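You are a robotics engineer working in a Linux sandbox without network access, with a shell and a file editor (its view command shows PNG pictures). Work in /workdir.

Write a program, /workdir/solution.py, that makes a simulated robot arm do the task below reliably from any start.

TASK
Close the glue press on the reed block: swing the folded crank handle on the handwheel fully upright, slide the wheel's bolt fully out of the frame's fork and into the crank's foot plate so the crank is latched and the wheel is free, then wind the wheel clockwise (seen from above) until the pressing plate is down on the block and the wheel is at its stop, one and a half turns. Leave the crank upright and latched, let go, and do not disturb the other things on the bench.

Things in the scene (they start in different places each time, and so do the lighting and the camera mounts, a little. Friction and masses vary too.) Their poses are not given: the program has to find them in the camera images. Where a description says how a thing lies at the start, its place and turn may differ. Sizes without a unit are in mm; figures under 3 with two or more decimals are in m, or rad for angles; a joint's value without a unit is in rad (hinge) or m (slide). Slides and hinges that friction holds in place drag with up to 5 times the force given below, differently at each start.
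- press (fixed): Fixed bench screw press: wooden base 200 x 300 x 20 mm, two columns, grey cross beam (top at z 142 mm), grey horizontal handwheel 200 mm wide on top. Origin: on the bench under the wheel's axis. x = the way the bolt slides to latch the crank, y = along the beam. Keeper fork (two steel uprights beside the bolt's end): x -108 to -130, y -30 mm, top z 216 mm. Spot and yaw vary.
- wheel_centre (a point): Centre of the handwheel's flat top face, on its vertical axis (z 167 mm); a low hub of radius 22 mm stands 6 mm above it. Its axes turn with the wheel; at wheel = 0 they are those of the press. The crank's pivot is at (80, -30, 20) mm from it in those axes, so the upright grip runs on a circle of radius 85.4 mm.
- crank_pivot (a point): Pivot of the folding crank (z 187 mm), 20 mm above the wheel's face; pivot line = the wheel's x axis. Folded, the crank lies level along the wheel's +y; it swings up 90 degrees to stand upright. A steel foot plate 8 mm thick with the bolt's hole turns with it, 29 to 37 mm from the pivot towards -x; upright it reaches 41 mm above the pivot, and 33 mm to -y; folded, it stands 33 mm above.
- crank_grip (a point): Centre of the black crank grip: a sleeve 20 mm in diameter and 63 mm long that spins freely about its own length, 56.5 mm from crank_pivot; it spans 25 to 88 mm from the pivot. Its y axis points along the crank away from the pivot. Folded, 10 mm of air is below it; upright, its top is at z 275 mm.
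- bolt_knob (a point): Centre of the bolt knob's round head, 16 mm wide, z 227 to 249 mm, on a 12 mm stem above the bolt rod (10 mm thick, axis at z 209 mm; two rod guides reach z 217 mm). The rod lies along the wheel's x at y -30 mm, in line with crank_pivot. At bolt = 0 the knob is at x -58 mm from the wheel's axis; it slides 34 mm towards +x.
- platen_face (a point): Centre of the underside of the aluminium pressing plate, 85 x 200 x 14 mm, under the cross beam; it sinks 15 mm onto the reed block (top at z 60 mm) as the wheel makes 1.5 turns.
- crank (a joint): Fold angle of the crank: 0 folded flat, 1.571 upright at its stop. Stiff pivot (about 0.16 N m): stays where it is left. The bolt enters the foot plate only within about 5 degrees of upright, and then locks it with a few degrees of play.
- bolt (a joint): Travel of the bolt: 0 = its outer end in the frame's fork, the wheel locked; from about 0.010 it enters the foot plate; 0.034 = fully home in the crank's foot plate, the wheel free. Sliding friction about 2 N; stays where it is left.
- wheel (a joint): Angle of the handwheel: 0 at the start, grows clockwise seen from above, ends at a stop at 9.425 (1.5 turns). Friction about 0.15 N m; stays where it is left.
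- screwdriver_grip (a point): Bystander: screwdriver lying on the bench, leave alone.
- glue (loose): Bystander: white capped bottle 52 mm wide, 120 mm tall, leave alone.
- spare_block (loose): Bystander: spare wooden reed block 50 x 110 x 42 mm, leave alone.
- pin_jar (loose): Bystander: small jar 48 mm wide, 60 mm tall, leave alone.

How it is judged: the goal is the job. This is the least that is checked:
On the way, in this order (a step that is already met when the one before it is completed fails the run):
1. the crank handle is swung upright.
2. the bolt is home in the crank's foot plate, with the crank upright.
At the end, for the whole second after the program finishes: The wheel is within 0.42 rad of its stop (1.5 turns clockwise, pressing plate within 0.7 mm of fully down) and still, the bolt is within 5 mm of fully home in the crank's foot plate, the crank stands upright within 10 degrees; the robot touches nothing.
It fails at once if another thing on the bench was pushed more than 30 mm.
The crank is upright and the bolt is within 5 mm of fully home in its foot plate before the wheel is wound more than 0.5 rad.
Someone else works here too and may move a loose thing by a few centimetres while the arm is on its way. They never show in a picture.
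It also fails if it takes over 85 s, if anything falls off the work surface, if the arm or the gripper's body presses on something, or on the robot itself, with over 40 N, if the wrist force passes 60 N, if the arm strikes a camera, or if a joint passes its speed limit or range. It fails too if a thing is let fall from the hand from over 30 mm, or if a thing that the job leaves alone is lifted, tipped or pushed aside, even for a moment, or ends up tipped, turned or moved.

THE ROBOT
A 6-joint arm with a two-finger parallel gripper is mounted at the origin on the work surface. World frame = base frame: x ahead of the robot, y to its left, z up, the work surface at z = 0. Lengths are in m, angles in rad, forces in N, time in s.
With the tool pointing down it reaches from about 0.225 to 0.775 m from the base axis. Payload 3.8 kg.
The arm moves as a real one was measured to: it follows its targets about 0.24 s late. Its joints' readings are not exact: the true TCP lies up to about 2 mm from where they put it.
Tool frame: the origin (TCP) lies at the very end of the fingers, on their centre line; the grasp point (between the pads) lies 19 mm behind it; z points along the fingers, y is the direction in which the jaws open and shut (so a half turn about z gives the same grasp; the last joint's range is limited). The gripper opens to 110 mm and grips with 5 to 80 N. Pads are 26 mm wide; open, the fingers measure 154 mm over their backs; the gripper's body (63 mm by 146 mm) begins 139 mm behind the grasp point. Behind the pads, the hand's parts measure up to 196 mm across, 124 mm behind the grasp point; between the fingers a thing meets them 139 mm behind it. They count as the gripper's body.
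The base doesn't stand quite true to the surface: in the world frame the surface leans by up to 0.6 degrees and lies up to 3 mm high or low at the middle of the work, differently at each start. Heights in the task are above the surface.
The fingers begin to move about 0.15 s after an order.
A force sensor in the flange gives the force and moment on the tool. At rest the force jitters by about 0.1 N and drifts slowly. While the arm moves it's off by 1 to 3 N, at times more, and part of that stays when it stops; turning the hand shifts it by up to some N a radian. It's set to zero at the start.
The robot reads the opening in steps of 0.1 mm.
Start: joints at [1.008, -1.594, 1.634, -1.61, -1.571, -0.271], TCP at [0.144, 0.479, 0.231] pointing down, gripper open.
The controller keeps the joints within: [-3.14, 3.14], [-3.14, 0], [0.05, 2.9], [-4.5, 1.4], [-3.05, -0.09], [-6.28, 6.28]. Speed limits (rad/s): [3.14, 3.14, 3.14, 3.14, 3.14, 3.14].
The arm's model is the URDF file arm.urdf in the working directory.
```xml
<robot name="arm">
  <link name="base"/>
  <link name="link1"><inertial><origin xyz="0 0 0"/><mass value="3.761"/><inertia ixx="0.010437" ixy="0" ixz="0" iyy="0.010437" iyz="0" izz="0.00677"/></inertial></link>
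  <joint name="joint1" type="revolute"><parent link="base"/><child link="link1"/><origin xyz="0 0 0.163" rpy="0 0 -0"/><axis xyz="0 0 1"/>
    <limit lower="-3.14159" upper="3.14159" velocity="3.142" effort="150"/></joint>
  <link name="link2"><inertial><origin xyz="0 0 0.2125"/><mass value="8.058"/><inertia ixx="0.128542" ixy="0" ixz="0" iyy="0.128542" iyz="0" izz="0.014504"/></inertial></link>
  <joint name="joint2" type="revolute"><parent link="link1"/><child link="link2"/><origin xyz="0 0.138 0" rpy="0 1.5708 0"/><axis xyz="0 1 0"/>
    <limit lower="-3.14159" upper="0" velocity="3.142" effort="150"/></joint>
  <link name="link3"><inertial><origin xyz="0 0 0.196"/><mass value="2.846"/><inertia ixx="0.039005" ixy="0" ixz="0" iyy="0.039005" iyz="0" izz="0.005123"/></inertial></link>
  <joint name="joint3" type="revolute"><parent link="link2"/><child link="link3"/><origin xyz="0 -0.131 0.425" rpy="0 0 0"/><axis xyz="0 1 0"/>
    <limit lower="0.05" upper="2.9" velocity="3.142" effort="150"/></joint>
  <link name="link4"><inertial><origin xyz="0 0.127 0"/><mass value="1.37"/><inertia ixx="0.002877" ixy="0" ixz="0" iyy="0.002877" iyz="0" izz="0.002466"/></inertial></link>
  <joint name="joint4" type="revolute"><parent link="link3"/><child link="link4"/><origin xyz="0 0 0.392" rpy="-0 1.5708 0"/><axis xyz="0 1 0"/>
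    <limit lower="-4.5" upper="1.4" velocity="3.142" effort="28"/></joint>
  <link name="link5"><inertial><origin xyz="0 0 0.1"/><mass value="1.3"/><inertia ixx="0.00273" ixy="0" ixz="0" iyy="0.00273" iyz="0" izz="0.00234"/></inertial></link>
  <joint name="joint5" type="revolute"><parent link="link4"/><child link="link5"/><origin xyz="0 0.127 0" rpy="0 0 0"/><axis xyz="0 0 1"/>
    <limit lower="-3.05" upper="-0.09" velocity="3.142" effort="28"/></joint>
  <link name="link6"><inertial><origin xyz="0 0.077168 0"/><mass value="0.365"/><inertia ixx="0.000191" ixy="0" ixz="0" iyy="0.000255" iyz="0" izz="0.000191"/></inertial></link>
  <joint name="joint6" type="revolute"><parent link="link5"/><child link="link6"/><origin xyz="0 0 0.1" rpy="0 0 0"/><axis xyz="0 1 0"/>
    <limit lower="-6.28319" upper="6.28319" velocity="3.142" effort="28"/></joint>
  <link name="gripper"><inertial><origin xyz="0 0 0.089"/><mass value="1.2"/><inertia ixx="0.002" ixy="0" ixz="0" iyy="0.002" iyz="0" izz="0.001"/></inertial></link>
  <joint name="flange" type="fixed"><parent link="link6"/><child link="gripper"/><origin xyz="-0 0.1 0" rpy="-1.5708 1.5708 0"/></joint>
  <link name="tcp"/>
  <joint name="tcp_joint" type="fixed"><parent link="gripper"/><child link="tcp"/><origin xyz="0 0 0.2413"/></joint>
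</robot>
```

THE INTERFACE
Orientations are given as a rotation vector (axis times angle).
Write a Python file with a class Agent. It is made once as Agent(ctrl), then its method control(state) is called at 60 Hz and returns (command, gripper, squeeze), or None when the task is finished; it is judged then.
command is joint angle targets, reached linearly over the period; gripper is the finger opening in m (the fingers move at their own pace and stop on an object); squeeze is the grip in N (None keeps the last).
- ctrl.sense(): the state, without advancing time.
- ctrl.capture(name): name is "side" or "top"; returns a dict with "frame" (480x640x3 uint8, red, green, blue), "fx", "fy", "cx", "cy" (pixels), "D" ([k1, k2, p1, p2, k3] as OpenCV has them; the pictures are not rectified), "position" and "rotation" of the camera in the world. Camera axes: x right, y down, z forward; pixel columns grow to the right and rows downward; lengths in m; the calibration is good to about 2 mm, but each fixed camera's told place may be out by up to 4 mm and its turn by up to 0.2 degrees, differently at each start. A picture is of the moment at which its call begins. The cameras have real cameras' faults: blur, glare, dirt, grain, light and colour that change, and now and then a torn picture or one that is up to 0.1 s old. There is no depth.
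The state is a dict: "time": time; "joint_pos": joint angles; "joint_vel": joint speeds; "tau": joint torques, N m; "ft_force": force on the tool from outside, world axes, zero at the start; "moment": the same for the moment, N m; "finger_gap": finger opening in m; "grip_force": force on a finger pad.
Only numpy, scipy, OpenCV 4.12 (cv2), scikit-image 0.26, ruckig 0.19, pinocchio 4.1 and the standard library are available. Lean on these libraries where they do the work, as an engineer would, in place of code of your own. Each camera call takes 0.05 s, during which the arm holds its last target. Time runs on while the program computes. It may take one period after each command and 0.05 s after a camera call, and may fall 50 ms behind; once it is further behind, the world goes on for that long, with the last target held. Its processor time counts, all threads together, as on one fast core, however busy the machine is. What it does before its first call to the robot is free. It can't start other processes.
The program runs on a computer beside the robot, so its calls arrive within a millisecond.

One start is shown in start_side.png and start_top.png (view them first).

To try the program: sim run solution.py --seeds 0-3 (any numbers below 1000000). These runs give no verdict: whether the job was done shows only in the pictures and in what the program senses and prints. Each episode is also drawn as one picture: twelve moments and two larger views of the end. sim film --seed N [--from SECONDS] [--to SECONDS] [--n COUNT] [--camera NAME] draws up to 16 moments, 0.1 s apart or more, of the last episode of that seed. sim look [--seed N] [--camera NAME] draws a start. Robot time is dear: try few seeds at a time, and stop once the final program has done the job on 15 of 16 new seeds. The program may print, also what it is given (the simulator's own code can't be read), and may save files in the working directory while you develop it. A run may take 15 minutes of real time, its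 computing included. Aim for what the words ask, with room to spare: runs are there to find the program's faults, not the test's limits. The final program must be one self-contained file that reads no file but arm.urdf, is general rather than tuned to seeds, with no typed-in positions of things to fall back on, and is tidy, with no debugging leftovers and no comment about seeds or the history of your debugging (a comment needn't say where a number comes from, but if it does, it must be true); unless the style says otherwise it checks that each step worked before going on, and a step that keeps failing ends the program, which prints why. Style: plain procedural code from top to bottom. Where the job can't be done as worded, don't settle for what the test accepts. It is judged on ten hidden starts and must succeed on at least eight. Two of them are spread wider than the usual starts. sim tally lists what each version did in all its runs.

View /workdir/start_side.png

View /workdir/start_top.png

```bash
cd /workdir; ls -la; sim --help; cat arm.urdf | head -50; nproc; python -c "import matplotlib; print(matplotlib.__version__)"
```

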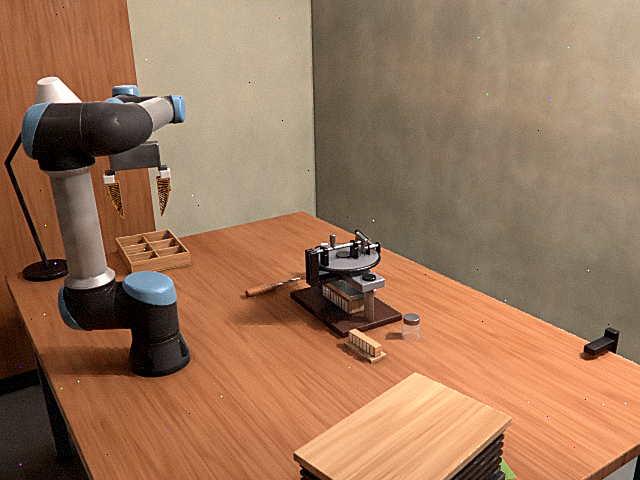

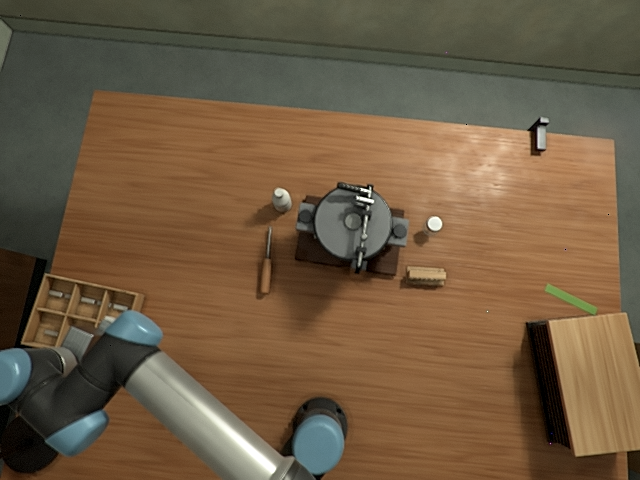

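```text
total 996
drwxr-xr-x  3 agent agent   4096 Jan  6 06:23 .
drwxr-xr-x 23 root  root    4096 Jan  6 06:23 ..
-rw-r--r--  1 agent agent   2853 Jan  1  1970 arm.urdf
drwxr-xr-x  2 agent agent   4096 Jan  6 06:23 pics
-rw-r--r--  1 agent agent 590810 Jan  1  1970 start_side.png
-rw-r--r--  1 agent agent 409349 Jan  1  1970 start_top.png
usage: sim [-h] {run,look,film,tally} ...

positional arguments:
  {run,look,film,tally}

options:
  -h, --help            show this help message and exit
<robot name="arm">
  <link name="base"/>
  <link name="link1"><inertial><origin xyz="0 0 0"/><mass value="3.761"/><inertia ixx="0.010437" ixy="0" ixz="0" iyy="0.010437" iyz="0" izz="0.00677"/></inertial></link>
  <joint name="joint1" type="revolute"><parent link="base"/><child link="link1"/><origin xyz="0 0 0.163" rpy="0 0 -0"/><axis xyz="0 0 1"/>
    <limit lower="-3.14159" upper="3.14159" velocity="3.142" effort="150"/></joint>
  <link name="link2"><inertial><origin xyz="0 0 0.2125"/><mass value="8.058"/><inertia ixx="0.128542" ixy="0" ixz="0" iyy="0.128542" iyz="0" izz="0.014504"/></inertial></link>
  <joint name="joint2" type="revolute"><parent link="link1"/><child link="link2"/><origin xyz="0 0.138 0" rpy="0 1.5708 0"/><axis xyz="0 1 0"/>
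    <limit lower="-3.14159" upper="0" velocity="3.142" effort="150"/></joint>
  <link name="link3"><inertial><origin xyz="0 0 0.196"/><mass value="2.846"/><inertia ixx="0.039005" ixy="0" ixz="0" iyy="0.039005" iyz="0" izz="0.005123"/></inertial></link>
  <joint name="joint3" type="revolute"><parent link="link2"/><child link="link3"/><origin xyz="0 -0.131 0.425" rpy="0 0 0"/><axis xyz="0 1 0"/>
    <limit lower="0.05" upper="2.9" velocity="3.142" effort="150"/></joint>
  <link name="link4"><inertial><origin xyz="0 0.127 0"/><mass value="1.37"/><inertia ixx="0.002877" ixy="0" ixz="0" iyy="0.002877" iyz="0" izz="0.002466"/></inertial></link>
  <joint name="joint4" type="revolute"><parent link="link3"/><child link="link4"/><origin xyz="0 0 0.392" rpy="-0 1.5708 0"/><axis xyz="0 1 0"/>
    <limit lower="-4.5" upper="1.4" velocity="3.142" effort="28"/></joint>
  <link name="link5"><inertial><origin xyz="0 0 0.1"/><mass value="1.3"/><inertia ixx="0.00273" ixy="0" ixz="0" iyy="0.00273" iyz="0" izz="0.00234"/></inertial></link>
  <joint name="joint5" type="revolute"><parent link="link4"/><child link="link5"/><origin xyz="0 0.127 0" rpy="0 0 0"/><axis xyz="0 0 1"/>
    <limit lower="-3.05" upper="-0.09" velocity="3.142" effort="28"/></joint>
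  <link name="link6"><inertial><origin xyz="0 0.077168 0"/><mass value="0.365"/><inertia ixx="0.000191" ixy="0" ixz="0" iyy="0.000255" iyz="0" izz="0.000191"/></inertial></link>
  <joint name="joint6" type="revolute"><parent link="link5"/><child link="link6"/><origin xyz="0 0 0.1" rpy="0 0 0"/><axis xyz="0 1 0"/>
    <limit lower="-6.28319" upper="6.28319" velocity="3.142" effort="28"/></joint>
  <link name="gripper"><inertial><origin xyz="0 0 0.089"/><mass value="1.2"/><inertia ixx="0.002" ixy="0" ixz="0" iyy="0.002" iyz="0" izz="0.001"/></inertial></link>
  <joint name="flange" type="fixed"><parent link="link6"/><child link="gripper"/><origin xyz="-0 0.1 0" rpy="-1.5708 1.5708 0"/></joint>
  <link name="tcp"/>
  <joint name="tcp_joint" type="fixed"><parent link="gripper"/><child link="tcp"/><origin xyz="0 0 0.2413"/></joint>
</robot>4
Traceback (most recent call last):
  File "<string>", line 1, in <module>
    import matplotlib; print(matplotlib.__version__)
    ^^^^^^^^^^^^^^^^^
ModuleNotFoundError: No module named 'matplotlib'
```

```bash
cd /workdir; for c in run look film tally; do sim $c --help; done; ls pics; python -c "
import cv2
a=cv2.imread('start_top.png')[160:300,270:440];b=cv2.imread('start_side.png')[210:350,270:440]
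cv2.imwrite('/tmp/z.png',cv2.resize(cv2.hconcat([a,b]),None,fx=5,fy=5,interpolation=cv2.INTER_CUBIC))"
```

View /tmp/z.png

```text
usage: sim run [-h] [--seeds SEEDS] [--film] program

positional arguments:
  program

options:
  -h, --help     show this help message and exit
  --seeds SEEDS
  --film
usage: sim look [-h] [--seed SEED] [--camera CAMERA]

options:
  -h, --help       show this help message and exit
  --seed SEED
  --camera CAMERA
usage: sim film [-h] [--seed SEED] [--from START] [--to STOP] [--n N]
                [--camera CAMERA]

options:
  -h, --help       show this help message and exit
  --seed SEED
  --from START
  --to STOP
  --n N
  --camera CAMERA
usage: sim tally [-h] [program]

positional arguments:
  program

options:
  -h, --help  show this help message and exit
```

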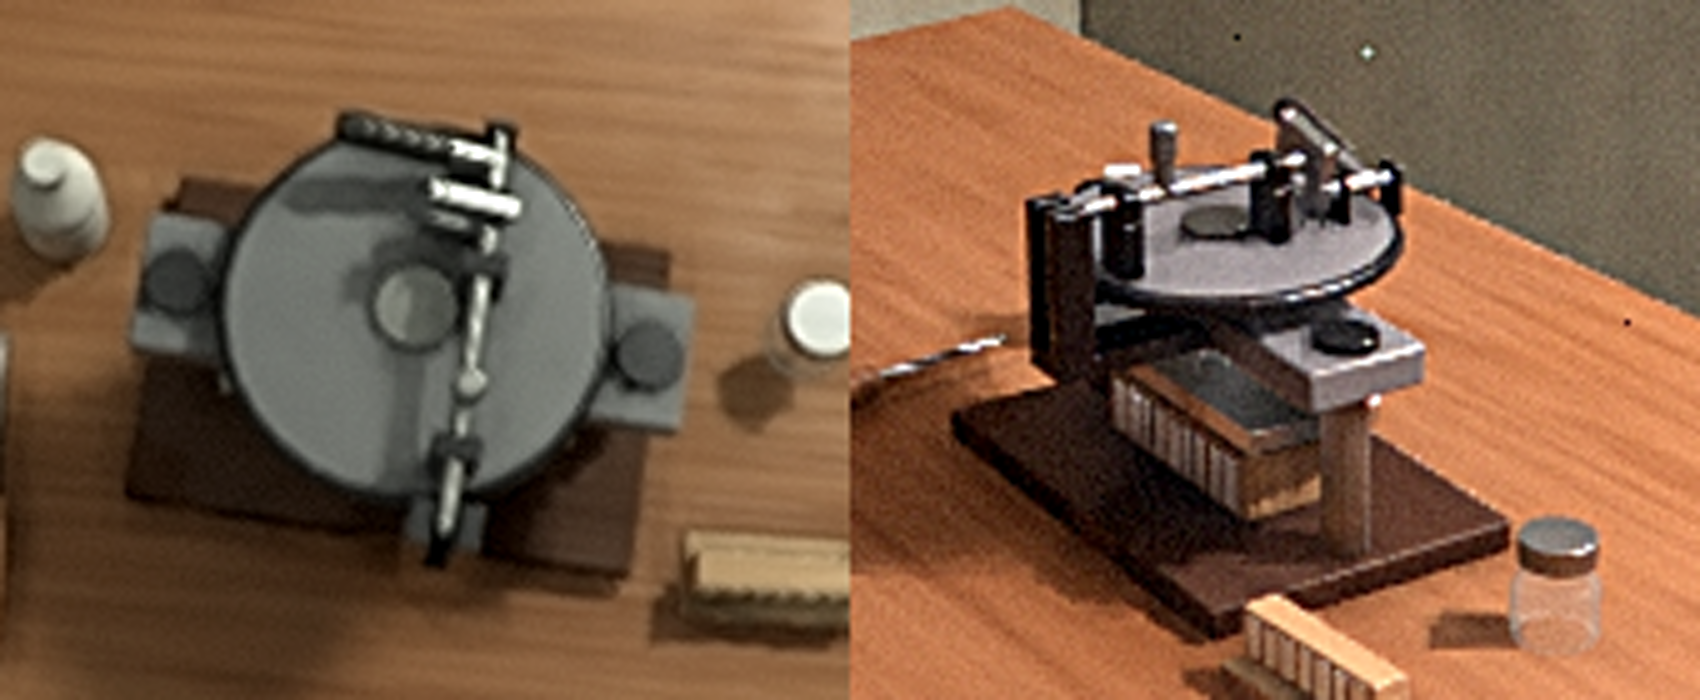

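```bash
cd /workdir; mkdir -p dev/data; cat > dev/grab.py <<'E'
import numpy as np, pickle, time, os
class Agent:
    def __init__(s, ctrl):
        d={n:[ctrl.capture(n) for _ in range(3)] for n in ("top","side")}
        d['state']=ctrl.sense()
        fn='/workdir/dev/data/g_%d.pkl'%(time.time()*1000)
        pickle.dump(d,open(fn,'wb'))
        print(fn)
        for n in ("top","side"):
            print({k:np.round(v,4).tolist() for k,v in d[n][0].items() if k!='frame'})
        print(d['state'])
    def control(s, st): return None
E
time sim run dev/grab.py --seeds 0-11 | cut -c1-400 | head -60; ls dev/data pics
```

```text
seed 0: ran (1.69 s, 0.09 s of it while the program computed)
  peaks (forces smoothed over 0.04 s; joint_speed as a share of its limit): {'wrist_N': 0.02, 'joint_speed': 0.0}
  printed:
    /workdir/dev/data/g_1799216695864.pkl
    {'fx': 431.4, 'fy': 430.9333, 'cx': 329.1467, 'cy': 240.1, 'D': [-0.0546, 0.0642, 0.0003, -0.0, -0.0207], 'position': [0.2392, 0.0078, 1.2699], 'rotation': [-2.0741, 2.1237, -0.2338]}
    {'fx': 605.8, 'fy': 605.8, 'cx': 314.7, 'cy': 251.4, 'D': [0.0078, 0.0, 0.0, 0.0, 0.0], 'position': [-0.3817, -1.3413, 0.7895], 'rotation': [-1.8849, 0.5526, -0.3865]}
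    {'time': 0.3917, 'joint_pos': array([ 1.0077  , -1.594296,  1.6338  , -1.610304, -1.5708  , -0.271296]), 'joint_vel': array([ 4.16500629e-05,  9.88072400e-04, -3.03548798e-04, -3.59437840e-04,
           -4.37232084e-04, -2.32373013e-05]), 'tau': array([-4.80945301e-03, -2.35822447e+01, -2.45425018e+01, -2.79077152e+00,
            6.71105506e-03, -1.18264445e-03]), 'ft_force': array([ 0.06564097,  0.05261706, -0.06482665]), 'moment': array([ 0.00927902,  0.01309733, -0.01280259]), 'grip_force': 0.0, 'finger_gap': 0.11055000000000001}
seed 1: ran (1.6 s)
  peaks (forces smoothed over 0.04 s; joint_speed as a share of its limit): {'wrist_N': 0.02, 'joint_speed': 0.0}
  printed:
    /workdir/dev/data/g_1799216694530.pkl
    {'fx': 431.4, 'fy': 430.9333, 'cx': 329.1467, 'cy': 240.1, 'D': [-0.0546, 0.0642, 0.0003, -0.0, -0.0207], 'position': [0.2346, 0.0253, 1.2919], 'rotation': [-2.0582, 2.1413, -0.2352]}
    {'fx': 605.8, 'fy': 605.8, 'cx': 314.7, 'cy': 251.4, 'D': [0.0078, 0.0, 0.0, 0.0, 0.0], 'position': [-0.3756, -1.3219, 0.8163], 'rotation': [-1.889, 0.594, -0.354]}
    {'time': 0.3, 'joint_pos': array([ 1.0077  , -1.594296,  1.6338  , -1.610304, -1.5708  , -0.271296]), 'joint_vel': array([-1.17971973e-03,  4.27115766e-04,  1.16990113e-03, -3.42174064e-05,
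            8.07053770e-05,  3.67333063e-04]), 'tau': array([-2.38972783e-01, -2.31706720e+01, -2.45822685e+01, -2.83322036e+00,
           -1.04724734e-02, -7.09729302e-03]), 'ft_force': array([-0.20787125, -0.16909683,  0.00787927]), 'moment': array([-0.00162956,  0.0054647 , -0.01028405]), 'grip_force': 0.0, 'finger_gap': 0.11055000000000001}
seed 2: ran (1.6 s)
  peaks (forces smoothed over 0.04 s; joint_speed as a share of its limit): {'wrist_N': 0.02, 'joint_speed': 0.0}
  printed:
    /workdir/dev/data/g_1799216693715.pkl
    {'fx': 431.4, 'fy': 430.9333, 'cx': 329.1467, 'cy': 240.1, 'D': [-0.0546, 0.0642, 0.0003, -0.0, -0.0207], 'position': [0.2313, 0.0336, 1.292], 'rotation': [-1.998, 2.2008, -0.2522]}
    {'fx': 605.8, 'fy': 605.8, 'cx': 314.7, 'cy': 251.4, 'D': [0.0078, 0.0, 0.0, 0.0, 0.0], 'position': [-0.388, -1.3254, 0.8184], 'rotation': [-1.8995, 0.569, -0.3924]}
    {'time': 0.3, 'joint_pos': array([ 1.0077  , -1.594296,  1.6338  , -1.610304, -1.5708  , -0.271296]), 'joint_vel': array([ 7.70251930e-04,  4.62287503e-04,  7.22561322e-04, -1.36383150e-03,
            3.29111505e-05, -3.03469500e-04]), 'tau': array([ 5.10718172e-02, -2.36718265e+01, -2.45452017e+01, -2.79397055e+00,
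           -6.13418782e-04, -2.42606316e-03]), 'ft_force': array([ 0.153294  , -0.20031937,  0.04156948]), 'moment': array([-0.01086831, -0.00682355, -0.01615493]), 'grip_force': 0.0, 'finger_gap': 0.11055000000000001}
seed 3: ran (1.82 s, 0.23 s of it while the program computed)
  peaks (forces smoothed over 0.04 s; joint_speed as a share of its limit): {'wrist_N': 0.04, 'joint_speed': 0.0}
  printed:
    /workdir/dev/data/g_1799216690985.pkl
    {'fx': 431.4, 'fy': 430.9333, 'cx': 329.1467, 'cy': 240.1, 'D': [-0.0546, 0.0642, 0.0003, -0.0, -0.0207], 'position': [0.234, 0.0219, 1.2895], 'rotation': [-2.2022, 2.0106, -0.2174]}
    {'fx': 605.8, 'fy': 605.8, 'cx': 314.7, 'cy': 251.4, 'D': [0.0078, 0.0, 0.0, 0.0, 0.0], 'position': [-0.41, -1.3172, 0.7789], 'rotation': [-1.8811, 0.5557, -0.4054]}
    {'time': 0.4167, 'joint_pos': array([ 1.0077  , -1.594296,  1.6338  , -1.610304, -1.5708  , -0.271296]), 'joint_vel': array([-7.81057582e-04,  6.51904500e-04,  4.09988696e-05,  8.75010411e-05,
            6.85494860e-04, -6.81452995e-04]), 'tau': array([ 2.86803613e-01, -2.37186403e+01, -2.45257472e+01, -2.79531441e+00,
            2.77006753e-02,  6.10426844e-03]), 'ft_force': array([-0.19775315,  0.20484446, -0.07789557]), 'moment': array([ 0.00636759,  0.00089745, -0.00624109]), 'grip_force': 0.0, 'finger_gap': 0.11055000000000001}
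seed 4: ran (1.6 s)
  peaks (forces smoothed over 0.04 s; joint_speed as a share of its limit): {'wrist_N': 0.02, 'joint_speed': 0.0}
  printed:
    /workdir/dev/data/g_1799216703253.pkl
    {'fx': 431.4, 'fy': 430.9333, 'cx': 329.1467, 'cy': 240.1, 'D': [-0.0546, 0.0642, 0.0003, -0.0, -0.0207], 'position': [0.2322, 0.0141, 1.2987], 'rotation': [-2.1845, 2.0079, -0.2378]}
    {'fx': 605.8, 'fy': 605.8, 'cx': 314.7, 'cy': 251.4, 'D': [0.0078, 0.0, 0.0, 0.0, 0.0], 'position': [-0.3617, -1.3473, 0.8334], 'rotation': [-1.9084, 0.5428, -0.3578]}
    {'time': 0.3, 'joint_pos': array([ 1.0077  , -1.594296,  1.6338  , -1.610304, -1.5708  , -0.271296]), 'joint_vel': array([-0.00022711, -0.00115144,  0.00053417,  0.00010159, -0.00012607,
            0.00104264]), 'tau': array([-1.73338709e-01, -2.31955810e+01, -2.45803771e+01, -2.82975512e+00,
            5.08614489e-03, -7.57512564e-03]), 'ft_force': array([ 0.19360926, -0.29530488, -0.01526248]), 'moment': array([ 0.00552256, -0.00014433, -0.00235083]), 'grip_force': 0.0, 'finger_gap': 0.11055000000000001}
seed 5: ran (1.67 s, 0.07 s of it while the program computed)
  peaks (forces smoothed over 0.04 s; joint_speed as a share of its limit): {'wrist_N': 0.03, 'joint_speed': 0.0}
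  printed:
    /workdir/dev/data/g_1799216712700.pkl
    {'fx': 431.4, 'fy': 430.9333, 'cx': 329.1467, 'cy': 240.1, 'D': [-0.0546, 0.0642, 0.0003, -0.0, -0.0207], 'position': [0.2331, 0.0261, 1.2805], 'rotation': [-1.9947, 2.2065, -0.2349]}
    {'fx': 605.8, 'fy': 605.8, 'cx': 314.7, 'cy': 251.4, 'D': [0.0078, 0.0, 0.0, 0.0, 0.0], 'position': [-0.398, -1.3324, 0.8005], 'rotation': [-1.8643, 0.5901, -0.3642]}
    {'time': 0.3667, 'joint_pos': array([ 1.0077  , -1.594296,  1.6338  , -1.610304, -1.5708  , -0.271296]), 'joint_vel': array([-3.27252821e-05, -2.79056998e-04,  6.70860959e-04,  1.88485864e-04,
            3.50761570e-04, -7.26253636e-04]), 'tau': array([-1.23836427e-02, -2.36924988e+01, -2.45395173e+01, -2.79737133e+00,
           -1.58251215e-03,  8.17119396e-03]), 'ft_force': array([-0.35038231, -0.05499785,  0.15092885]), 'moment': array([-0.01122589,  0.01184572,  0.00496638]), 'grip_force': 0.0, 'finger_gap': 0.11055000000000001}
seed 6: ran (1.66 s, 0.06 s of it while the program computed)
  peaks (forces smoothed over 0.04 s; joint_speed as a share of its limit): {'wrist_N': 0.02, 'joint_speed': 0.0}
  printed:
    /workdir/dev/data/g_1799216712184.pkl
    {'fx': 431.4, 'fy': 430.9333, 'cx': 329.1467, 'cy': 240.1, 'D': [-0.0546, 0.0642, 0.0003, -0.0, -0.0207], 'position': [0.27, 0.0084, 1.2862], 'rotation': [-2.14, 2.0896, -0.2166]}
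    {'fx': 605.8, 'fy': 605.8, 'cx': 314.7, 'cy': 251.4, 'D': [0.0078, 0.0, 0.0, 0.0, 0.0], 'position': [-0.3751, -1.3396, 0.8122], 'rotation': [-1.8942, 0.5301, -0.3898]}
dev/data:
g_1799216690985.pkl
g_1799216693715.pkl
g_1799216694530.pkl
g_1799216695864.pkl
g_1799216703253.pkl
g_1799216712184.pkl
g_1799216712383.pkl
g_1799216712700.pkl
g_1799216721092.pkl
g_1799216726626.pkl
g_1799216726980.pkl
g_1799216727184.pkl

pics:

real	1m12.763s
user	0m0.048s
sys	0m0.009s
```

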